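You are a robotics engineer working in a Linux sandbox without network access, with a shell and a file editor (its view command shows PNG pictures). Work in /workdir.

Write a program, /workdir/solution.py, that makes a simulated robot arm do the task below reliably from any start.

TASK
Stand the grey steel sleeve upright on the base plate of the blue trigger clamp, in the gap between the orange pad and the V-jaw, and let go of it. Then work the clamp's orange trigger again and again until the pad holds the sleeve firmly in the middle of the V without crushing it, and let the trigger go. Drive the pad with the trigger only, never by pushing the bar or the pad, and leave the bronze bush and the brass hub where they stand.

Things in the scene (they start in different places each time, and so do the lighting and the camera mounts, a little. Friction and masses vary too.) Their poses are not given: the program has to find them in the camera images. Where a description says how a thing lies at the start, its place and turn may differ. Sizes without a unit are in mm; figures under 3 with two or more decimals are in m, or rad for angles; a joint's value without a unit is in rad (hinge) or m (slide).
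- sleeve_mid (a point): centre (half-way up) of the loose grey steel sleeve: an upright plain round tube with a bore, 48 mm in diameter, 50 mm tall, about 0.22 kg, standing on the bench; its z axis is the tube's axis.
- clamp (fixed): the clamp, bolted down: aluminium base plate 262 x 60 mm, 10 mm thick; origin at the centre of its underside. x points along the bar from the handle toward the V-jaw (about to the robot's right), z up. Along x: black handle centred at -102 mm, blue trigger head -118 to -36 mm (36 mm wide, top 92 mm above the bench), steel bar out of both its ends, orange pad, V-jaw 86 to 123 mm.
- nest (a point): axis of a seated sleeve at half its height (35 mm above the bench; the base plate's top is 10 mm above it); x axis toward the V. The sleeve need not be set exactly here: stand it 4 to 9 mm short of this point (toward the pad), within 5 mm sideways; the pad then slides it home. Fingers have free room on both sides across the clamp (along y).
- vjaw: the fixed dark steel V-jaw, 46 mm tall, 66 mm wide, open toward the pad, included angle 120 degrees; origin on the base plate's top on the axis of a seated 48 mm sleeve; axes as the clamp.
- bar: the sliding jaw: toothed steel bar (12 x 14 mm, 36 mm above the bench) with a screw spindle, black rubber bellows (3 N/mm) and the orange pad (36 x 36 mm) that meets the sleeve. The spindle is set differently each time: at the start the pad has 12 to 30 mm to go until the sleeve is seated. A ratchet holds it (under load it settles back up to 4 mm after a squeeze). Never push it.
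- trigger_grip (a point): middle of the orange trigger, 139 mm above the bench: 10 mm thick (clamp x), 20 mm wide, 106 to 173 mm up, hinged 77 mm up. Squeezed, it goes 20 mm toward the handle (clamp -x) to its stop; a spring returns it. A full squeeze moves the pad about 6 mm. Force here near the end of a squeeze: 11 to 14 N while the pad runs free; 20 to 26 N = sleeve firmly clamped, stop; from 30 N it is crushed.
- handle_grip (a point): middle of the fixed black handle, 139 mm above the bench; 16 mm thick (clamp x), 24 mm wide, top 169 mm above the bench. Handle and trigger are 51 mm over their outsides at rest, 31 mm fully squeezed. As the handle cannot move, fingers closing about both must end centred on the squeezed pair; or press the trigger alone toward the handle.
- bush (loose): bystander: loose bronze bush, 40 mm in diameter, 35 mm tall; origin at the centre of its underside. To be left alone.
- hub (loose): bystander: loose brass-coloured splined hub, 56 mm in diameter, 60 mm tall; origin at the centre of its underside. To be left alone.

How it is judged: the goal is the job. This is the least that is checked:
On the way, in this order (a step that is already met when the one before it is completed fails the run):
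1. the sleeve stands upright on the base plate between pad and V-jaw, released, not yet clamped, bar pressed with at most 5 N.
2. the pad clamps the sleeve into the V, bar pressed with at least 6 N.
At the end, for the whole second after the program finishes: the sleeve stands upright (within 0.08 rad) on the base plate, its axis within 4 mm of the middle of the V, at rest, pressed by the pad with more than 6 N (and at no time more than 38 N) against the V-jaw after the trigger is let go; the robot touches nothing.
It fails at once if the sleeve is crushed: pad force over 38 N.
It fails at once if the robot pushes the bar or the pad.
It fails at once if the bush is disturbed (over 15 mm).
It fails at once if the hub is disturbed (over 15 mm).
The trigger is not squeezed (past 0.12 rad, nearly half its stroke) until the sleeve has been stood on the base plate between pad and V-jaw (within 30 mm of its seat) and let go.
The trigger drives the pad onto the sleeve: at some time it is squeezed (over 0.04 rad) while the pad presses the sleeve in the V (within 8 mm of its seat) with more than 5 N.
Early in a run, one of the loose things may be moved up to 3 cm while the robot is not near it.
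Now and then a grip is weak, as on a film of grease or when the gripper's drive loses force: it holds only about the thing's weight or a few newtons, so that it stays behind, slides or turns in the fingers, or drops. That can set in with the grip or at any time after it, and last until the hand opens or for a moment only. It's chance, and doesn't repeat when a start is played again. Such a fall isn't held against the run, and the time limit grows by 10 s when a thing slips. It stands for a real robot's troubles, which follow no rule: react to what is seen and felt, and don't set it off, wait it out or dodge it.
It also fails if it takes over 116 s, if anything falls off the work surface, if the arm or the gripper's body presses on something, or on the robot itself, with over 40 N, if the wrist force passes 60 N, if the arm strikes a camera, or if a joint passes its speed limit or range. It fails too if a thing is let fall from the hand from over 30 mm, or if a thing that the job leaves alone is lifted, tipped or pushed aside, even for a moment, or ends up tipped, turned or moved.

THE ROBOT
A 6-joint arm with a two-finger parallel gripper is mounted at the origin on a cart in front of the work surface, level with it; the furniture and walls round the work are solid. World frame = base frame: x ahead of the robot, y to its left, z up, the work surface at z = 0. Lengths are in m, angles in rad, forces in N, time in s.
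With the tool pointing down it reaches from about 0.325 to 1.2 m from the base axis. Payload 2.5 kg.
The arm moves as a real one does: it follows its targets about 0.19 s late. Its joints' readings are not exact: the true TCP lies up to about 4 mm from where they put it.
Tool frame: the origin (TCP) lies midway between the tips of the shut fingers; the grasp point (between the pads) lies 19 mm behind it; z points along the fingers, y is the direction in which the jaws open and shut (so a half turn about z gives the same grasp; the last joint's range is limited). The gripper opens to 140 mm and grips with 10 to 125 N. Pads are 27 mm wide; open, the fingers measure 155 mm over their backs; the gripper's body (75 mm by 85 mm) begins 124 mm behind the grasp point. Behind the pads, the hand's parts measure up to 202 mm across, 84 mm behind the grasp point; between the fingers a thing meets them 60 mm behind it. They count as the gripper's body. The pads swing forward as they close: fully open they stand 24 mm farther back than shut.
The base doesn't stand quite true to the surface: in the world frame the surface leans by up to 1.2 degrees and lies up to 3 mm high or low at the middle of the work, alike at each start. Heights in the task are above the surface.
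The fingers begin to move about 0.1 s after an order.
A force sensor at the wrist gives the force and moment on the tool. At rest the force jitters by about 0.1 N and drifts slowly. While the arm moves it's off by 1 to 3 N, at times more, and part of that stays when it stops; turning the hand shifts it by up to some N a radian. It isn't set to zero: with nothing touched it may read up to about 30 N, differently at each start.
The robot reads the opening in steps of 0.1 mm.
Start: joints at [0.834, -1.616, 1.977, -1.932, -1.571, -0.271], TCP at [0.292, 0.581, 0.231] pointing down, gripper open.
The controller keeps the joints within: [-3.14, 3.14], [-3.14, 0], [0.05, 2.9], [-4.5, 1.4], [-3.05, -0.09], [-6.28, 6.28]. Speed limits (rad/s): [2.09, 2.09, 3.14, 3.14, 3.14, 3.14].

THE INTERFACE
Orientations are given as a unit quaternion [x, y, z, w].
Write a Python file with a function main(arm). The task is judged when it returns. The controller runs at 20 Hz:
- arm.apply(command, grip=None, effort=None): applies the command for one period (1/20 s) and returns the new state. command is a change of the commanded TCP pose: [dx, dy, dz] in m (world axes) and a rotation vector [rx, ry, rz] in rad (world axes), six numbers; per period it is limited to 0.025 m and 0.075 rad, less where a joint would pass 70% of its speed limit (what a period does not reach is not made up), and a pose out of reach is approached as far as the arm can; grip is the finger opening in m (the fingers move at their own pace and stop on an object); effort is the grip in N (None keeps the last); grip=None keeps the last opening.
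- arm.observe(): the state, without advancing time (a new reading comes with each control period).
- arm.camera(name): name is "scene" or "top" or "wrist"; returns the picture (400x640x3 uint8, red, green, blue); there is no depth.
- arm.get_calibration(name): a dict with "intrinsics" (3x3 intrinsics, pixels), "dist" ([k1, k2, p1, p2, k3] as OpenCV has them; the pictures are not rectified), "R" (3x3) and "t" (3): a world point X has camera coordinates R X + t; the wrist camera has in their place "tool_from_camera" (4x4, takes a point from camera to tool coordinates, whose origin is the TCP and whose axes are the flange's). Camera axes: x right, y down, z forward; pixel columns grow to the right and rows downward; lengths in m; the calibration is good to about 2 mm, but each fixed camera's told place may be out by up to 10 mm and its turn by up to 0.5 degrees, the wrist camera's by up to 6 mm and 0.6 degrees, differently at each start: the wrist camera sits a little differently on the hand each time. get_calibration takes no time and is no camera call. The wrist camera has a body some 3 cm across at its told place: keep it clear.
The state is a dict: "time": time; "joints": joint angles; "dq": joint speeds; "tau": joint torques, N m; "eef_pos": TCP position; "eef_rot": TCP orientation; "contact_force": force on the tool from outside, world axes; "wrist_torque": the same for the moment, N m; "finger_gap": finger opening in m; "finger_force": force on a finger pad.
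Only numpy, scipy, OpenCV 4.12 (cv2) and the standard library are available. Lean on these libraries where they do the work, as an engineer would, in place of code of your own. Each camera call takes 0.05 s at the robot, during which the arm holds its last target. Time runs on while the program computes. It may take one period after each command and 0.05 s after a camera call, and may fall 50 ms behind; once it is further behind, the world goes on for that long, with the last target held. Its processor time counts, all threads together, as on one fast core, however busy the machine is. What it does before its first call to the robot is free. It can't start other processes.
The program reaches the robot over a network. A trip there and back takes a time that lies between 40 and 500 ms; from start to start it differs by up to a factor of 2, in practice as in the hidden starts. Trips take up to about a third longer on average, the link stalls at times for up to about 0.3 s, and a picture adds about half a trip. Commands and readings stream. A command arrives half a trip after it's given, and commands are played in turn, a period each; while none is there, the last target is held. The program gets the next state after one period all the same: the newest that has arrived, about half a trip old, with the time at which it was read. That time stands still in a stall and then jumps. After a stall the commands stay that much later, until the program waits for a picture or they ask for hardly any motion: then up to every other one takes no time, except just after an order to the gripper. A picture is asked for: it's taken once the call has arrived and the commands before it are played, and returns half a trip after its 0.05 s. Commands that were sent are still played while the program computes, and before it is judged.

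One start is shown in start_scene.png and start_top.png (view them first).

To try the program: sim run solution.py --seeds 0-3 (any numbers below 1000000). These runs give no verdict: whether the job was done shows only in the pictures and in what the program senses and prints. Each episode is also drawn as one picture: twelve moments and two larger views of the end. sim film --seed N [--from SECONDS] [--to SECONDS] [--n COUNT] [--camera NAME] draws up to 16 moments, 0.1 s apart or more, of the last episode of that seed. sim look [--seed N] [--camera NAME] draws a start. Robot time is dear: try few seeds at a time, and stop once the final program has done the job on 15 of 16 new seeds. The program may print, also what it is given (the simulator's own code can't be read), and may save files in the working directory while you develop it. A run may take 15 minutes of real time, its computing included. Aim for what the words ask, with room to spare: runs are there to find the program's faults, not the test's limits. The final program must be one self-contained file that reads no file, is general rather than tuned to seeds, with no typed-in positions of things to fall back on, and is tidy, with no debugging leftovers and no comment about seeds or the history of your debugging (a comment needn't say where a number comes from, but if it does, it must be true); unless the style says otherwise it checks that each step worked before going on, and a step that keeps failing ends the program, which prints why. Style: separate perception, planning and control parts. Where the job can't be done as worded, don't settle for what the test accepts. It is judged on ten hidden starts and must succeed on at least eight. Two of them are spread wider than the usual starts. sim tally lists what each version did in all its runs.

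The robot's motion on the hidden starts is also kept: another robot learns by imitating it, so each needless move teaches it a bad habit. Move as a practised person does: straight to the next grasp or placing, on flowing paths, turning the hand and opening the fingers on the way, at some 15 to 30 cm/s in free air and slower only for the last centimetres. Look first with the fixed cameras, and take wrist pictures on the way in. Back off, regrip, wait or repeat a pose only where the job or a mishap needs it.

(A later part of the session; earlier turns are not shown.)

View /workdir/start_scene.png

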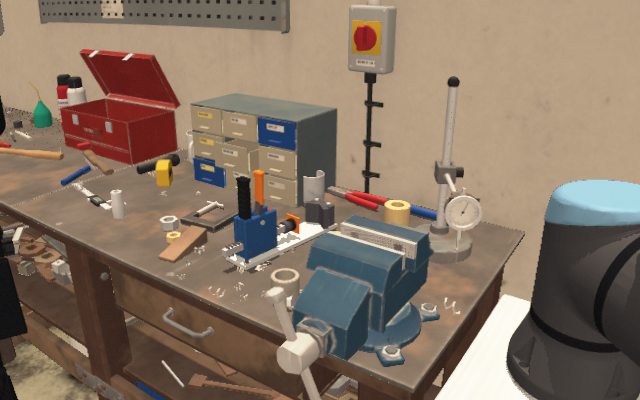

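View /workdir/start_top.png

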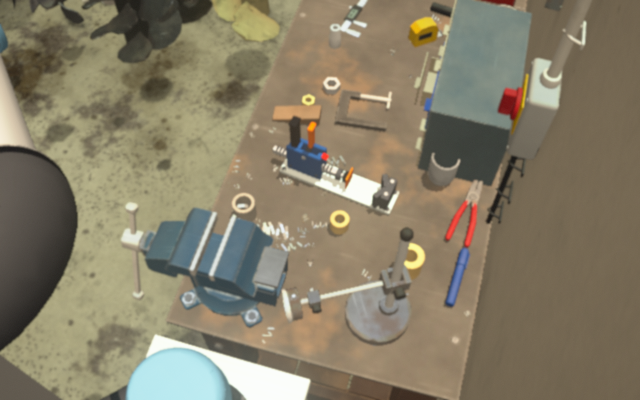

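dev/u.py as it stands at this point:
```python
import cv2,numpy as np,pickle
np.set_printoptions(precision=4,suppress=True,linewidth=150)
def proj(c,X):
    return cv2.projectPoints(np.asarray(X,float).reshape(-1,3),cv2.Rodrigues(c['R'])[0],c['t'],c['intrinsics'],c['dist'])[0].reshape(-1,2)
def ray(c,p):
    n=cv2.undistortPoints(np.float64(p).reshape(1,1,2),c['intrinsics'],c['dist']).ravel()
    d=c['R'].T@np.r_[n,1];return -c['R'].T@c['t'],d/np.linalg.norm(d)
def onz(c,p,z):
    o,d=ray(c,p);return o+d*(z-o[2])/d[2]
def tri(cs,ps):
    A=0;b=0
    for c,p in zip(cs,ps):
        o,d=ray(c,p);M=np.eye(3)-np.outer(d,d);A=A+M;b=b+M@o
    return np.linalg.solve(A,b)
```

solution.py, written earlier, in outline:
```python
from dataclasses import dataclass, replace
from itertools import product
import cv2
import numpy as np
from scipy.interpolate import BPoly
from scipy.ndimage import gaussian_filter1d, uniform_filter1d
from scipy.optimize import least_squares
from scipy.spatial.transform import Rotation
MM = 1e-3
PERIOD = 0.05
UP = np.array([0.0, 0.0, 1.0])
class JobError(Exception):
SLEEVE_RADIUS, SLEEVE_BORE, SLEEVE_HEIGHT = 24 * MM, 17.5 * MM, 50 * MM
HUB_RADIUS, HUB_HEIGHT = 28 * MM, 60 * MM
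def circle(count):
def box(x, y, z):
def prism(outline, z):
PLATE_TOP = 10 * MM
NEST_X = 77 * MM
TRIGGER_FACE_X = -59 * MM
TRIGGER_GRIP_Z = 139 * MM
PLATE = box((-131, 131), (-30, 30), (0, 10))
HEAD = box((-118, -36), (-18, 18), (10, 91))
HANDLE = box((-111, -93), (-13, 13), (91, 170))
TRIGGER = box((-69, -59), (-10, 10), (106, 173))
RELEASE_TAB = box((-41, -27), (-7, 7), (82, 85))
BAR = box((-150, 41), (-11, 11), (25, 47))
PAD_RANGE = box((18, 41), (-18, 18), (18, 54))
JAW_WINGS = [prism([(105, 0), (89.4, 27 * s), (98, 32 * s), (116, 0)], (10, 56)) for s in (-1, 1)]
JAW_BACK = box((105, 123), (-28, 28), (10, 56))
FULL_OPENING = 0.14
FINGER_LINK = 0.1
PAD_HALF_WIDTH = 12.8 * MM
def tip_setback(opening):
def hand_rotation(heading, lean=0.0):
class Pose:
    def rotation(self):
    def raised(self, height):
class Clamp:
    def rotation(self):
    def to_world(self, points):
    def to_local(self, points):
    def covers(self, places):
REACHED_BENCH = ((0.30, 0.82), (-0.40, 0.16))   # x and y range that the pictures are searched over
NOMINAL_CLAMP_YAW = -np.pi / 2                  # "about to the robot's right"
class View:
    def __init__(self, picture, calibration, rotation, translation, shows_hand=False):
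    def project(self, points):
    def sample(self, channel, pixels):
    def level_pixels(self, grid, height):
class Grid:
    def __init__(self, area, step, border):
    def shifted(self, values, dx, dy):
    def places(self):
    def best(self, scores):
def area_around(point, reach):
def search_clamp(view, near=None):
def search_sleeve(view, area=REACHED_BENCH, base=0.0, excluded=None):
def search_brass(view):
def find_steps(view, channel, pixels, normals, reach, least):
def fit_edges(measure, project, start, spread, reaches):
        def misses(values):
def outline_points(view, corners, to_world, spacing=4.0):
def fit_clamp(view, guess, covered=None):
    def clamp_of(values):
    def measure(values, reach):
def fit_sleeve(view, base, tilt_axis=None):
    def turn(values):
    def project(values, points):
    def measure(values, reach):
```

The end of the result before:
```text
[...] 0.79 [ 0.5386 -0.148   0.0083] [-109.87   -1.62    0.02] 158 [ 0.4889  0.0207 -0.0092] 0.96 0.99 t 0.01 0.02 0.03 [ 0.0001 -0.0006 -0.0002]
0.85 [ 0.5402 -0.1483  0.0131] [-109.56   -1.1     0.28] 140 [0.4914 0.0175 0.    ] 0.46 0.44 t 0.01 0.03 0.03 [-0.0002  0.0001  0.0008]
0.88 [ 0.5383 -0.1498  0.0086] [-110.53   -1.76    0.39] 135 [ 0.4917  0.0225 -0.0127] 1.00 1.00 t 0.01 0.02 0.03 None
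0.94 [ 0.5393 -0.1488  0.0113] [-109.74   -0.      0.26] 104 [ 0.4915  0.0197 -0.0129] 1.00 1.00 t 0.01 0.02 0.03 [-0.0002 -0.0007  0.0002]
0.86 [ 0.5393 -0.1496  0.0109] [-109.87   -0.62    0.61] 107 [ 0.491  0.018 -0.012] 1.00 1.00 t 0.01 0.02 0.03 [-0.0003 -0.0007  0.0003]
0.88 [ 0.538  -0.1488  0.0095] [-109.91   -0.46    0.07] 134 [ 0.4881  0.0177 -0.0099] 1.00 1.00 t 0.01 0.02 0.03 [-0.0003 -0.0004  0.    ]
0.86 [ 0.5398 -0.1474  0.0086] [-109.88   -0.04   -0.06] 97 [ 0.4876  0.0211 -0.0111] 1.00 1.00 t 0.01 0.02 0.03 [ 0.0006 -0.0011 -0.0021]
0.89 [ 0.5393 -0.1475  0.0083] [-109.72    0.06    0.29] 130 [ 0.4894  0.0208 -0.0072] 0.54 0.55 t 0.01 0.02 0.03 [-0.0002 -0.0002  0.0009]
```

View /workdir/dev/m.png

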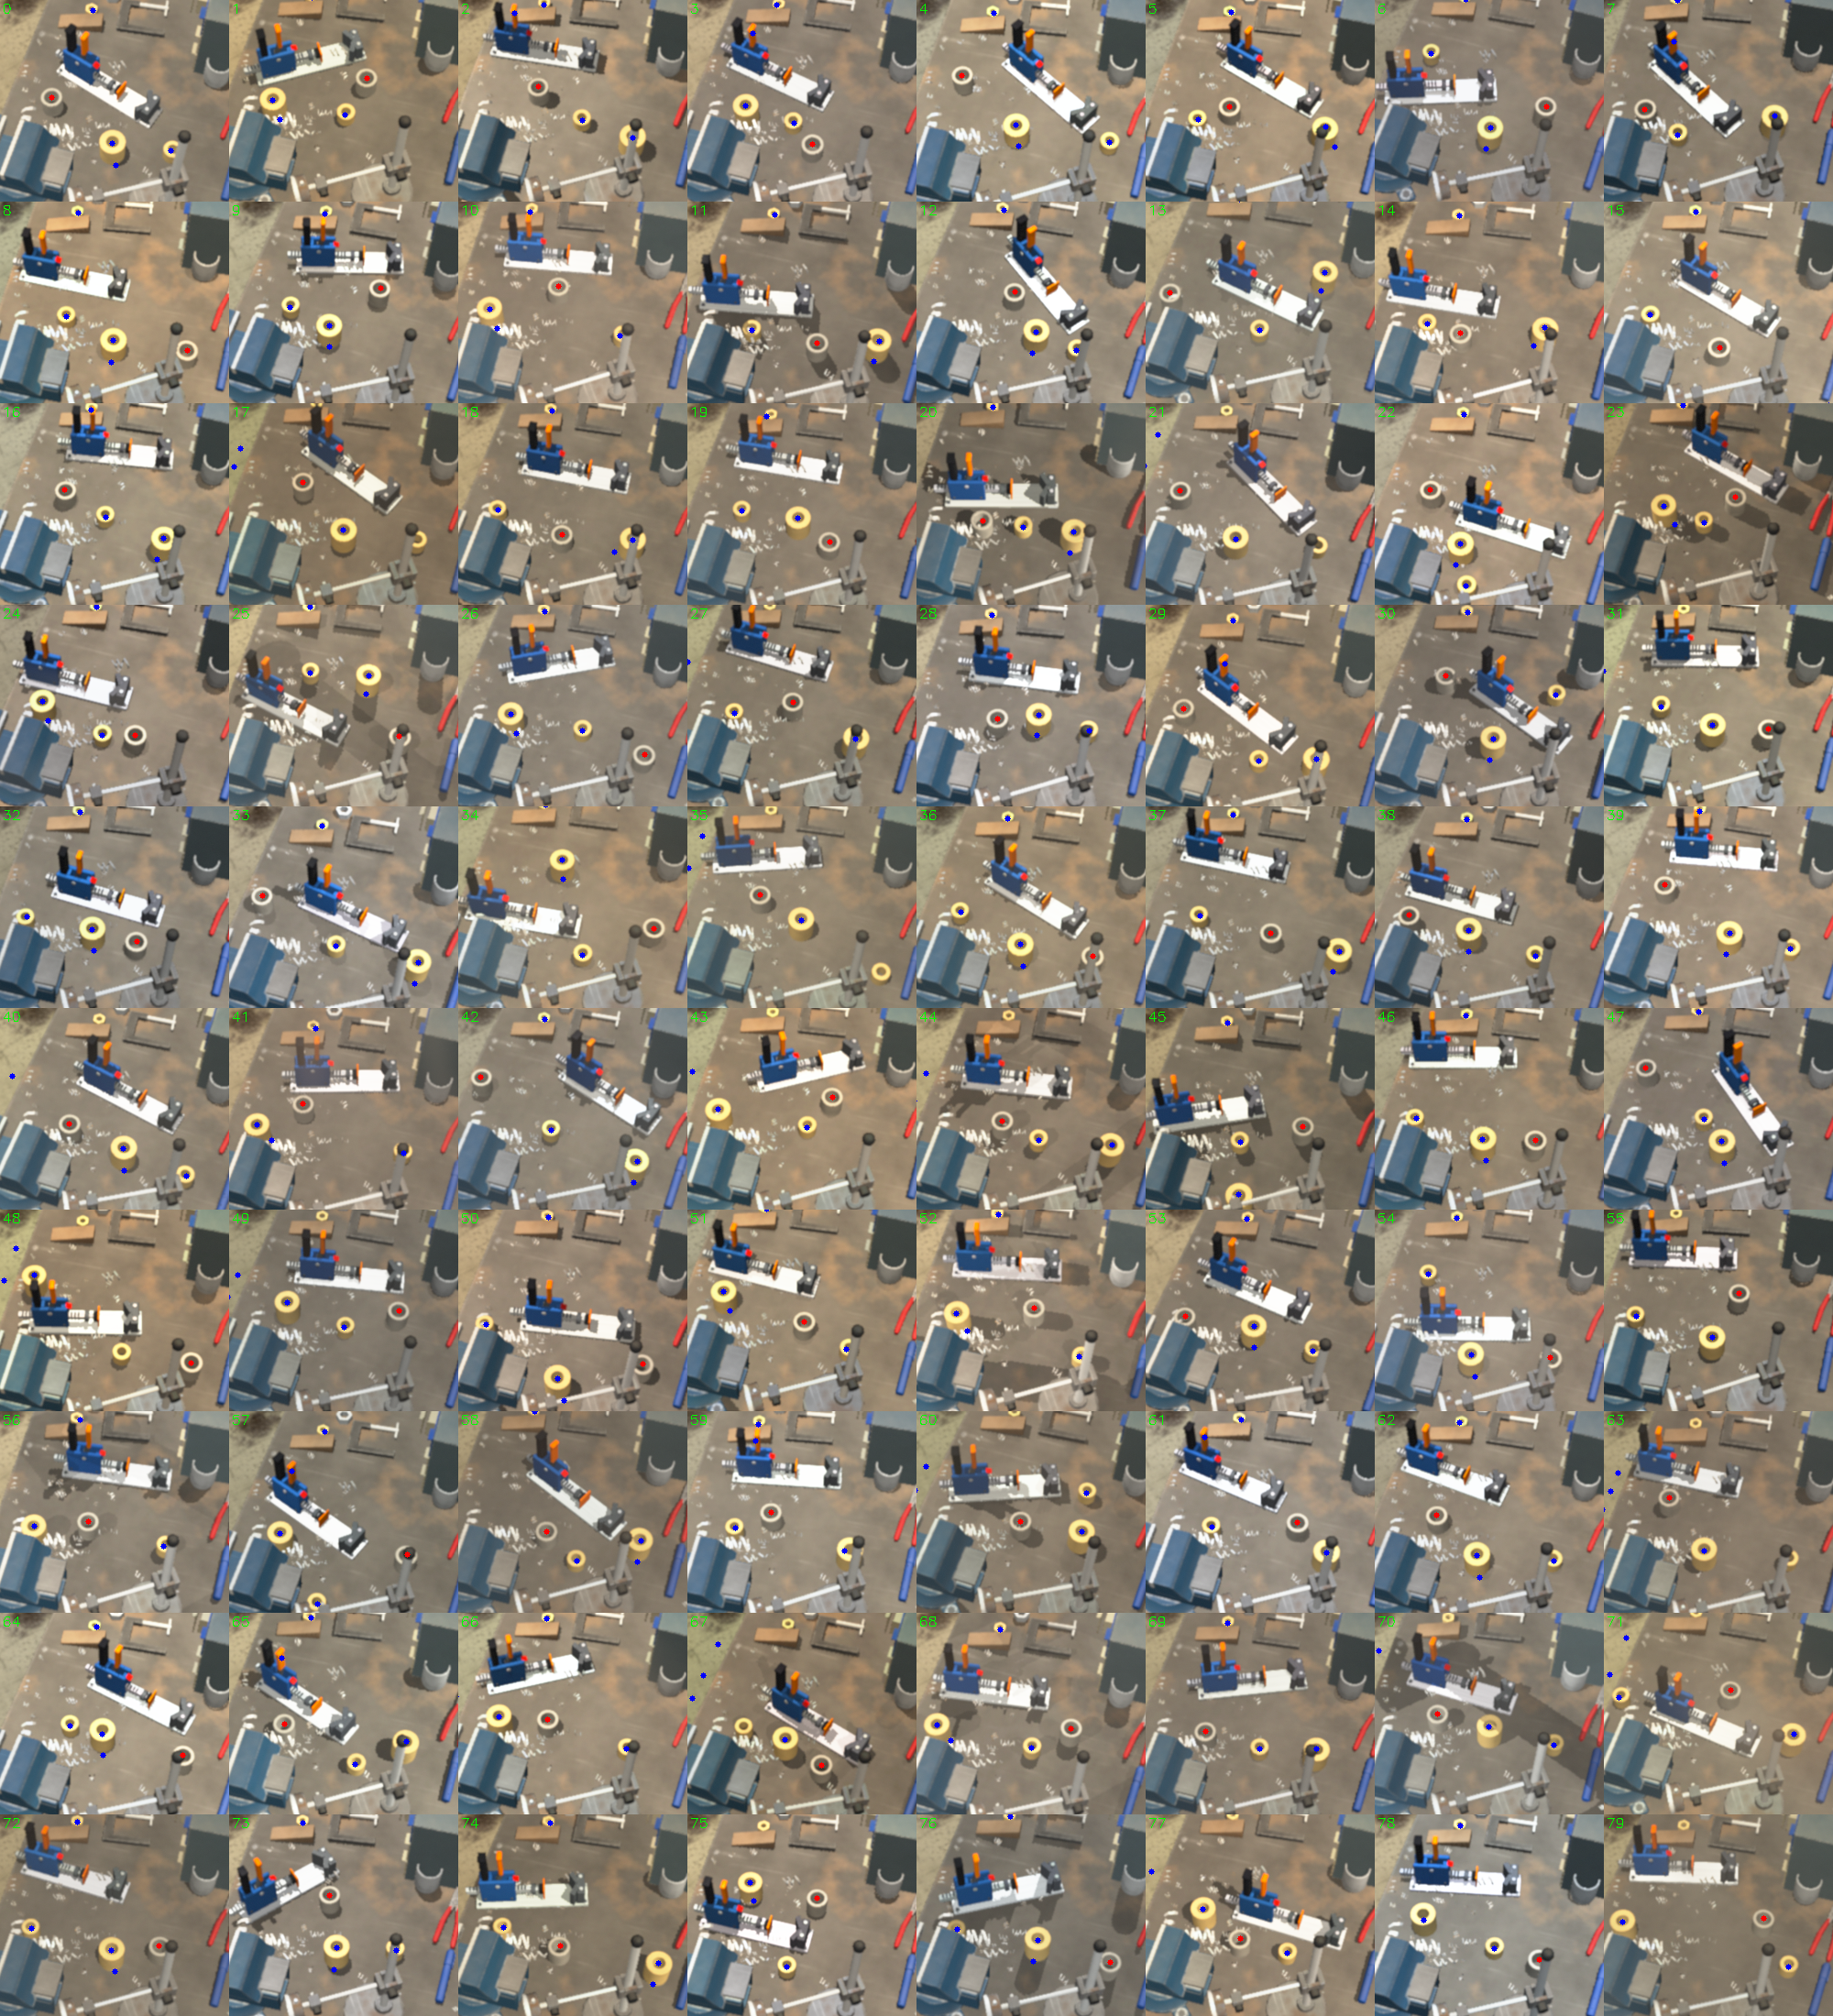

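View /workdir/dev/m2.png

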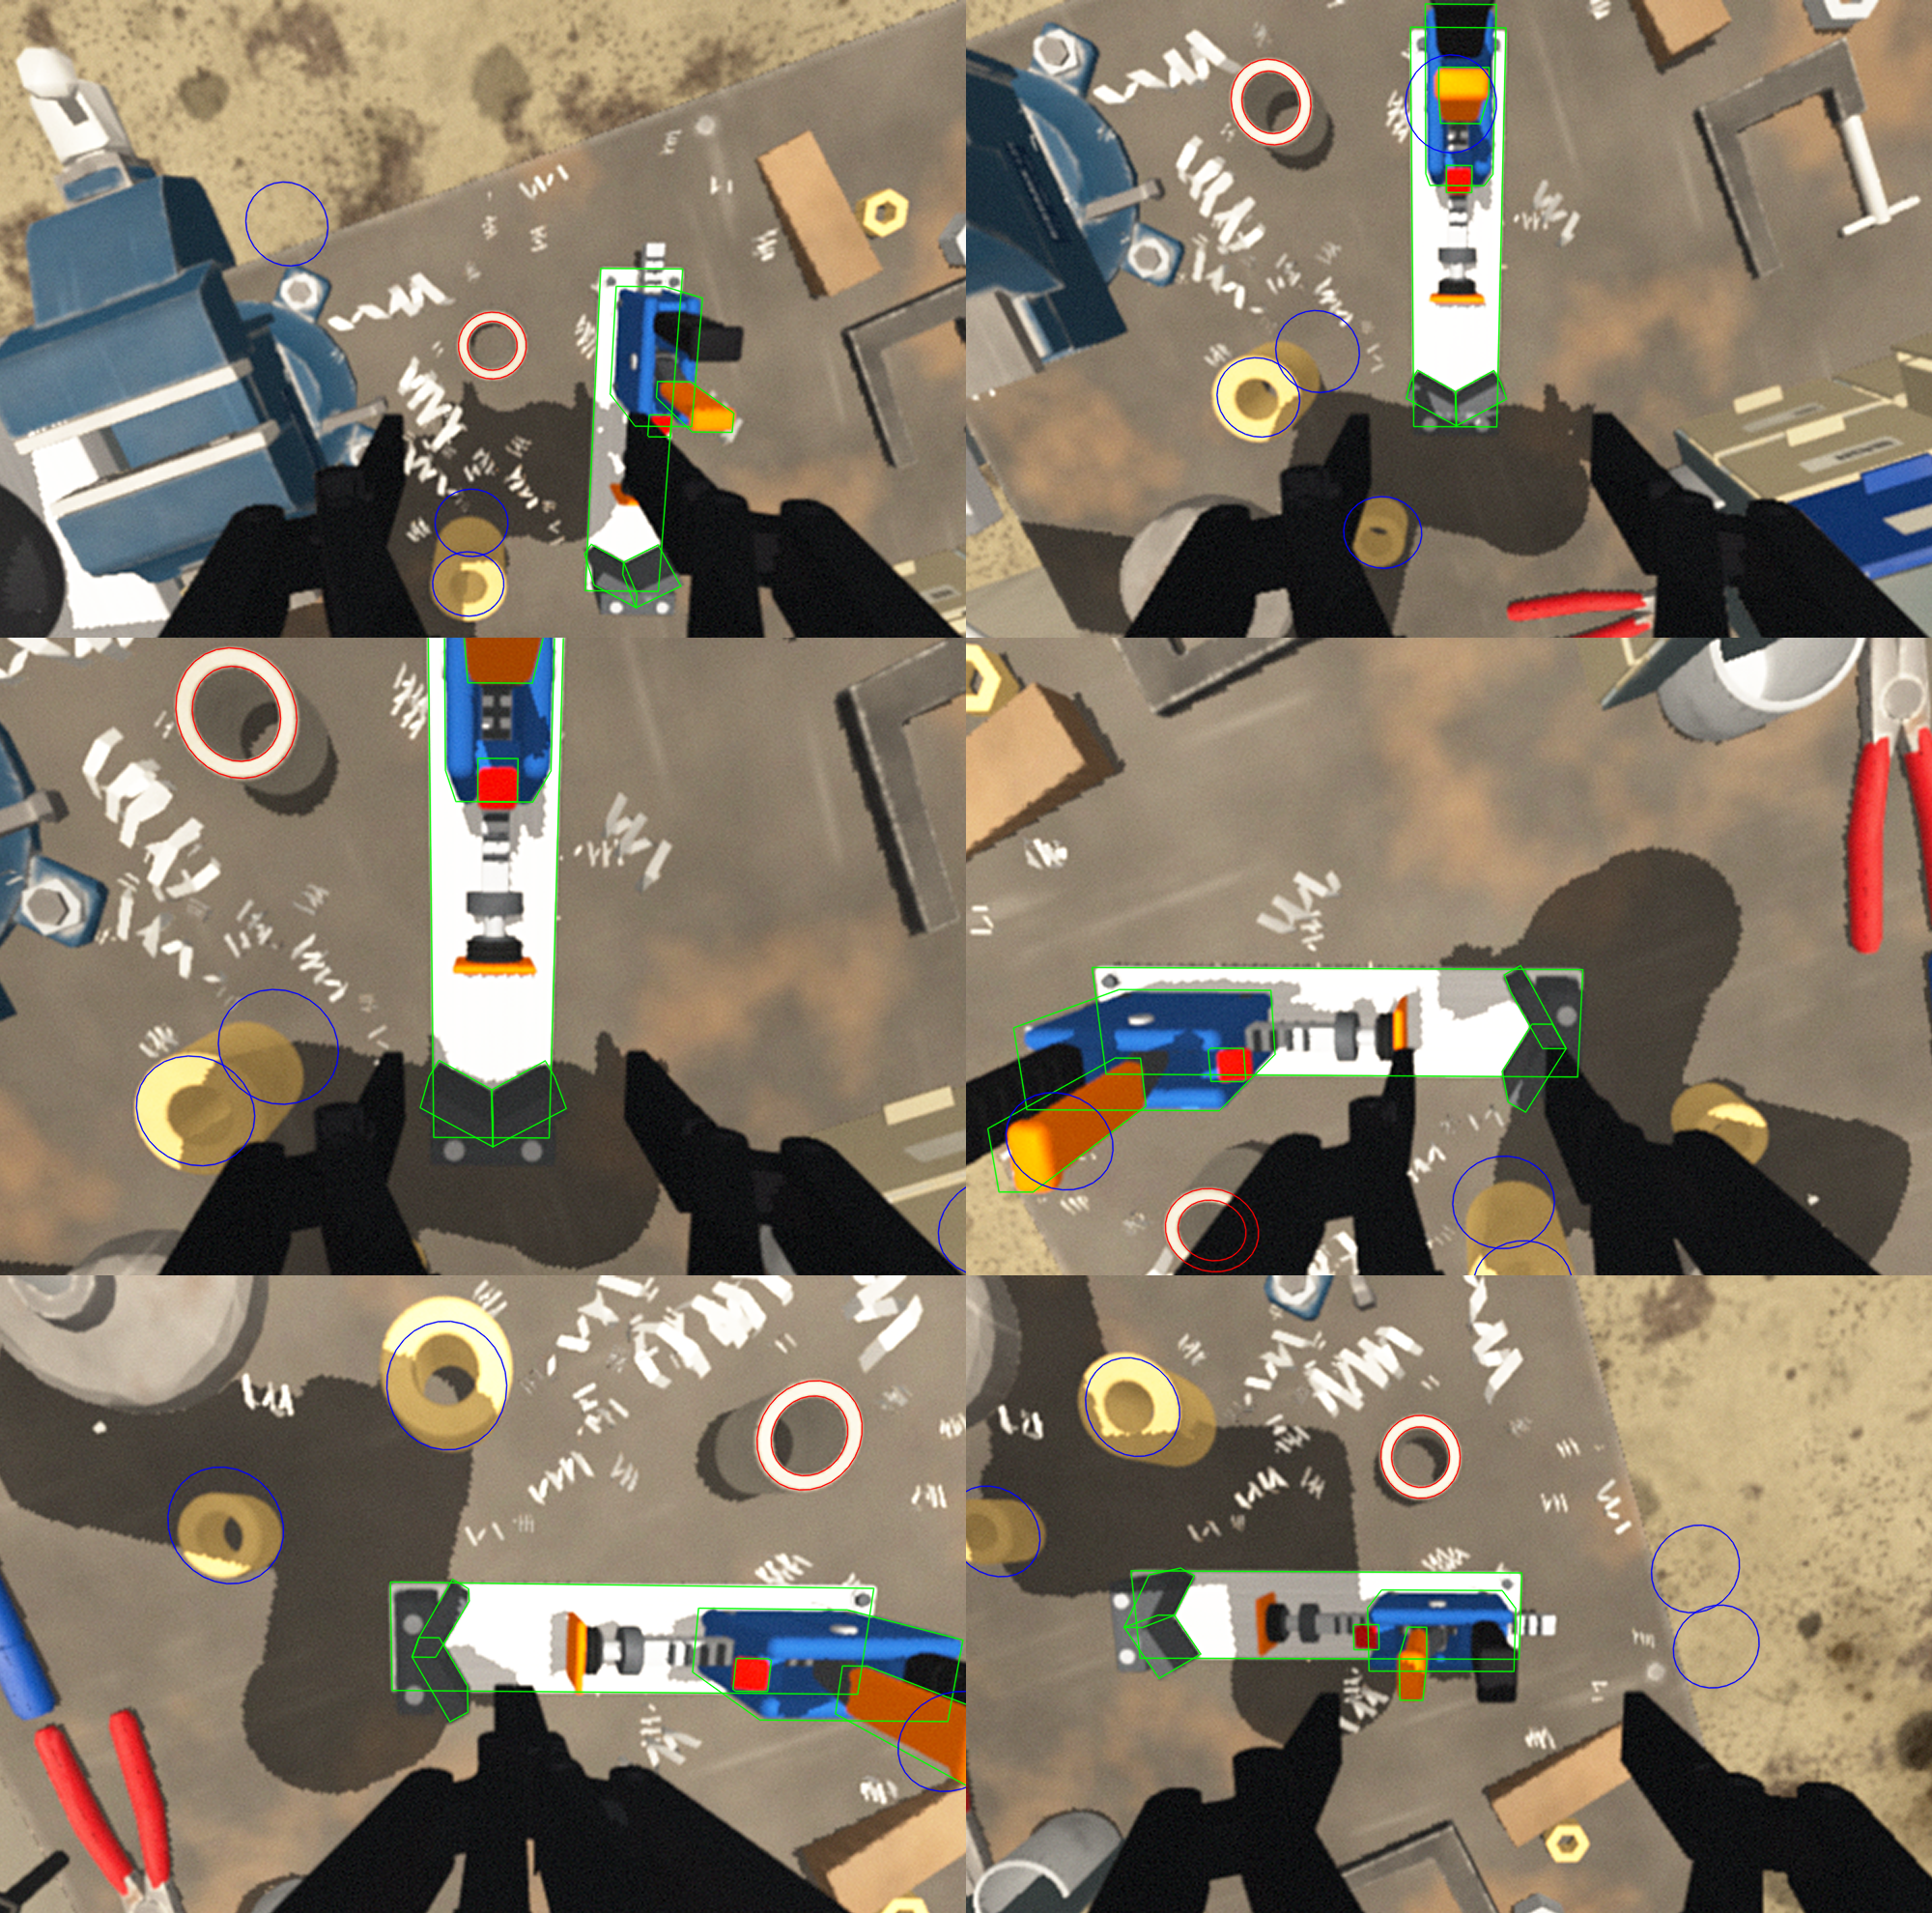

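```bash
cd /workdir/dev; cat > t3.py <<'E'
import sys,time;sys.path.insert(0,'..')
from u import *
from solution import *
d=pickle.load(open('../data/survey.pkl','rb'));W=d['cal']['wrist'];e=np.load('ba.npy')
C=W['tool_from_camera'].copy();C[:3,:3]=Rotation.from_rotvec(e[3:6]).as_matrix()@C[:3,:3];C[:3,3]+=e[:3]
V=[wrist_view(im,W,C,Rotation.from_quat(s['eef_rot']),s['eef_pos']) for im,_,s in d['pics']]
cl=Clamp(e[6:9],e[9],(e[11],e[10]))
def fit(mk,p,ch,least,flt=lambda P:np.ones(len(P),bool)):
    p=np.array(p,float);p0=p.copy()
    for reach in(5,3,2):
        E=[]
        for v in V:
            pts,n,_=outline_points(v,mk(p),cl.to_world,2)
            ed,f=find_steps(v,ch(v),v.project(cl.to_world(pts)),n,reach,least);E.append(ed[f&flt(pts)])
        def res(p):
            r=[]
            for v,ed in zip(V,E):
                h=cv2.convexHull(v.project(cl.to_world(mk(p))).astype(np.float32));r+=[cv2.pointPolygonTest(h,tuple(map(float,q)),True) for q in ed]
            return np.r_[r,(p-p0)/5]
        R=least_squares(lambda x:res(x-1000),p+1000,loss='cauchy',f_scale=.5,diff_step=1e-4);p=R.x-1000
    print(p.round(1),len(R.fun),np.median(np.abs(R.fun)))
fit(lambda p:np.array([(x+dx,y,z) for x in p[:2] for y in(-p[2],p[2]) for z,dx in((p[3],0),(p[4],p[5]))])*MM,[-69,-59,10,106,173,0],lambda v:v.orange,.05)
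fit(lambda p:box(p[:2],(-p[2],p[2]),p[3:5]),[-41,-27,7,82,85],lambda v:v.orange,.1)
fit(lambda p:box(p[:2],(-p[2],p[2]),p[3:5]),[-118,-36,18,10,91],lambda v:v.blue,.03)
fit(lambda p:box(p[:2],(-p[2],p[2]),p[3:5]),[29,33,18,18,54],lambda v:v.orange,.05)
fit(lambda p:box(p[:2],(-p[2],p[2]),(p[3],p[3])),[-131,131,30,10],lambda v:v.grey,.05)
for s in(-1,1):fit(lambda p:prism([(p[0], 0), (p[0]-15.6, 27 * s), (98, 32 * s), (116, 0)], (10, p[1])),[105,56],lambda v:-v.grey,.06,lambda P:(P[:,0]<.104)&(abs(P[:,1])<.025))
for i in(2,4,5,6,7,8):
    v=V[i];sl,_=search_sleeve(v,excluded=cl.covers);b,_,_=fit_sleeve(v,sl);top=b+.05*UP;top=v.eye+(top-v.eye)*(v.eye[2]-.05)/(v.eye[2]-top[2]);o=[]
    for r,sg in((.024,1),(.0175,-1)):
        px=v.project(top+r*circle(48));n=v.project(top+(r+sg*MM)*circle(48))-px;k=np.linalg.norm(n,axis=1);n/=k[:,None]
        ed,f=find_steps(v,v.grey,px,n,3,.02);o.append(r*1e3+sg*np.mean((np.sum((ed-px)*n,1)/k)[f]))
    print(top,o)
E
python3 t3.py
```

```text
[-70.1 -60.8   8.8 109.8 174.1   0.9] 462 0.5896881620038295
[-40.6 -27.    6.9  82.5  86.9] 219 0.43968544179979835
[-114.9  -38.2   16.8   17.7   94.6] 817 0.44713632135032744
[37.2 32.5 16.5 28.5 50.2] 231 0.4648156487645369
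[-132.2  131.7   30.4    9.3] 1078 0.2711779842490613
[104.1  61.3] 119 0.32155636494829165
[104.1  62.2] 114 0.18705540999598297
[0.4907 0.0181 0.05  ] [np.float64(23.580535575004152), np.float64(16.85256418891267)]
[0.4911 0.018  0.05  ] [np.float64(23.60894652291524), np.float64(16.59677335633824)]
[0.4912 0.0185 0.05  ] [np.float64(23.687075004071175), np.float64(16.628553661499787)]
[0.4915 0.0189 0.05  ] [np.float64(23.678035044629972), np.float64(16.668421164323732)]
[0.4917 0.0195 0.05  ] [np.float64(23.651128549845627), np.float64(16.68948130731772)]
[0.4925 0.0192 0.05  ] [np.float64(23.595029892231132), np.float64(16.55930957705029)]
```

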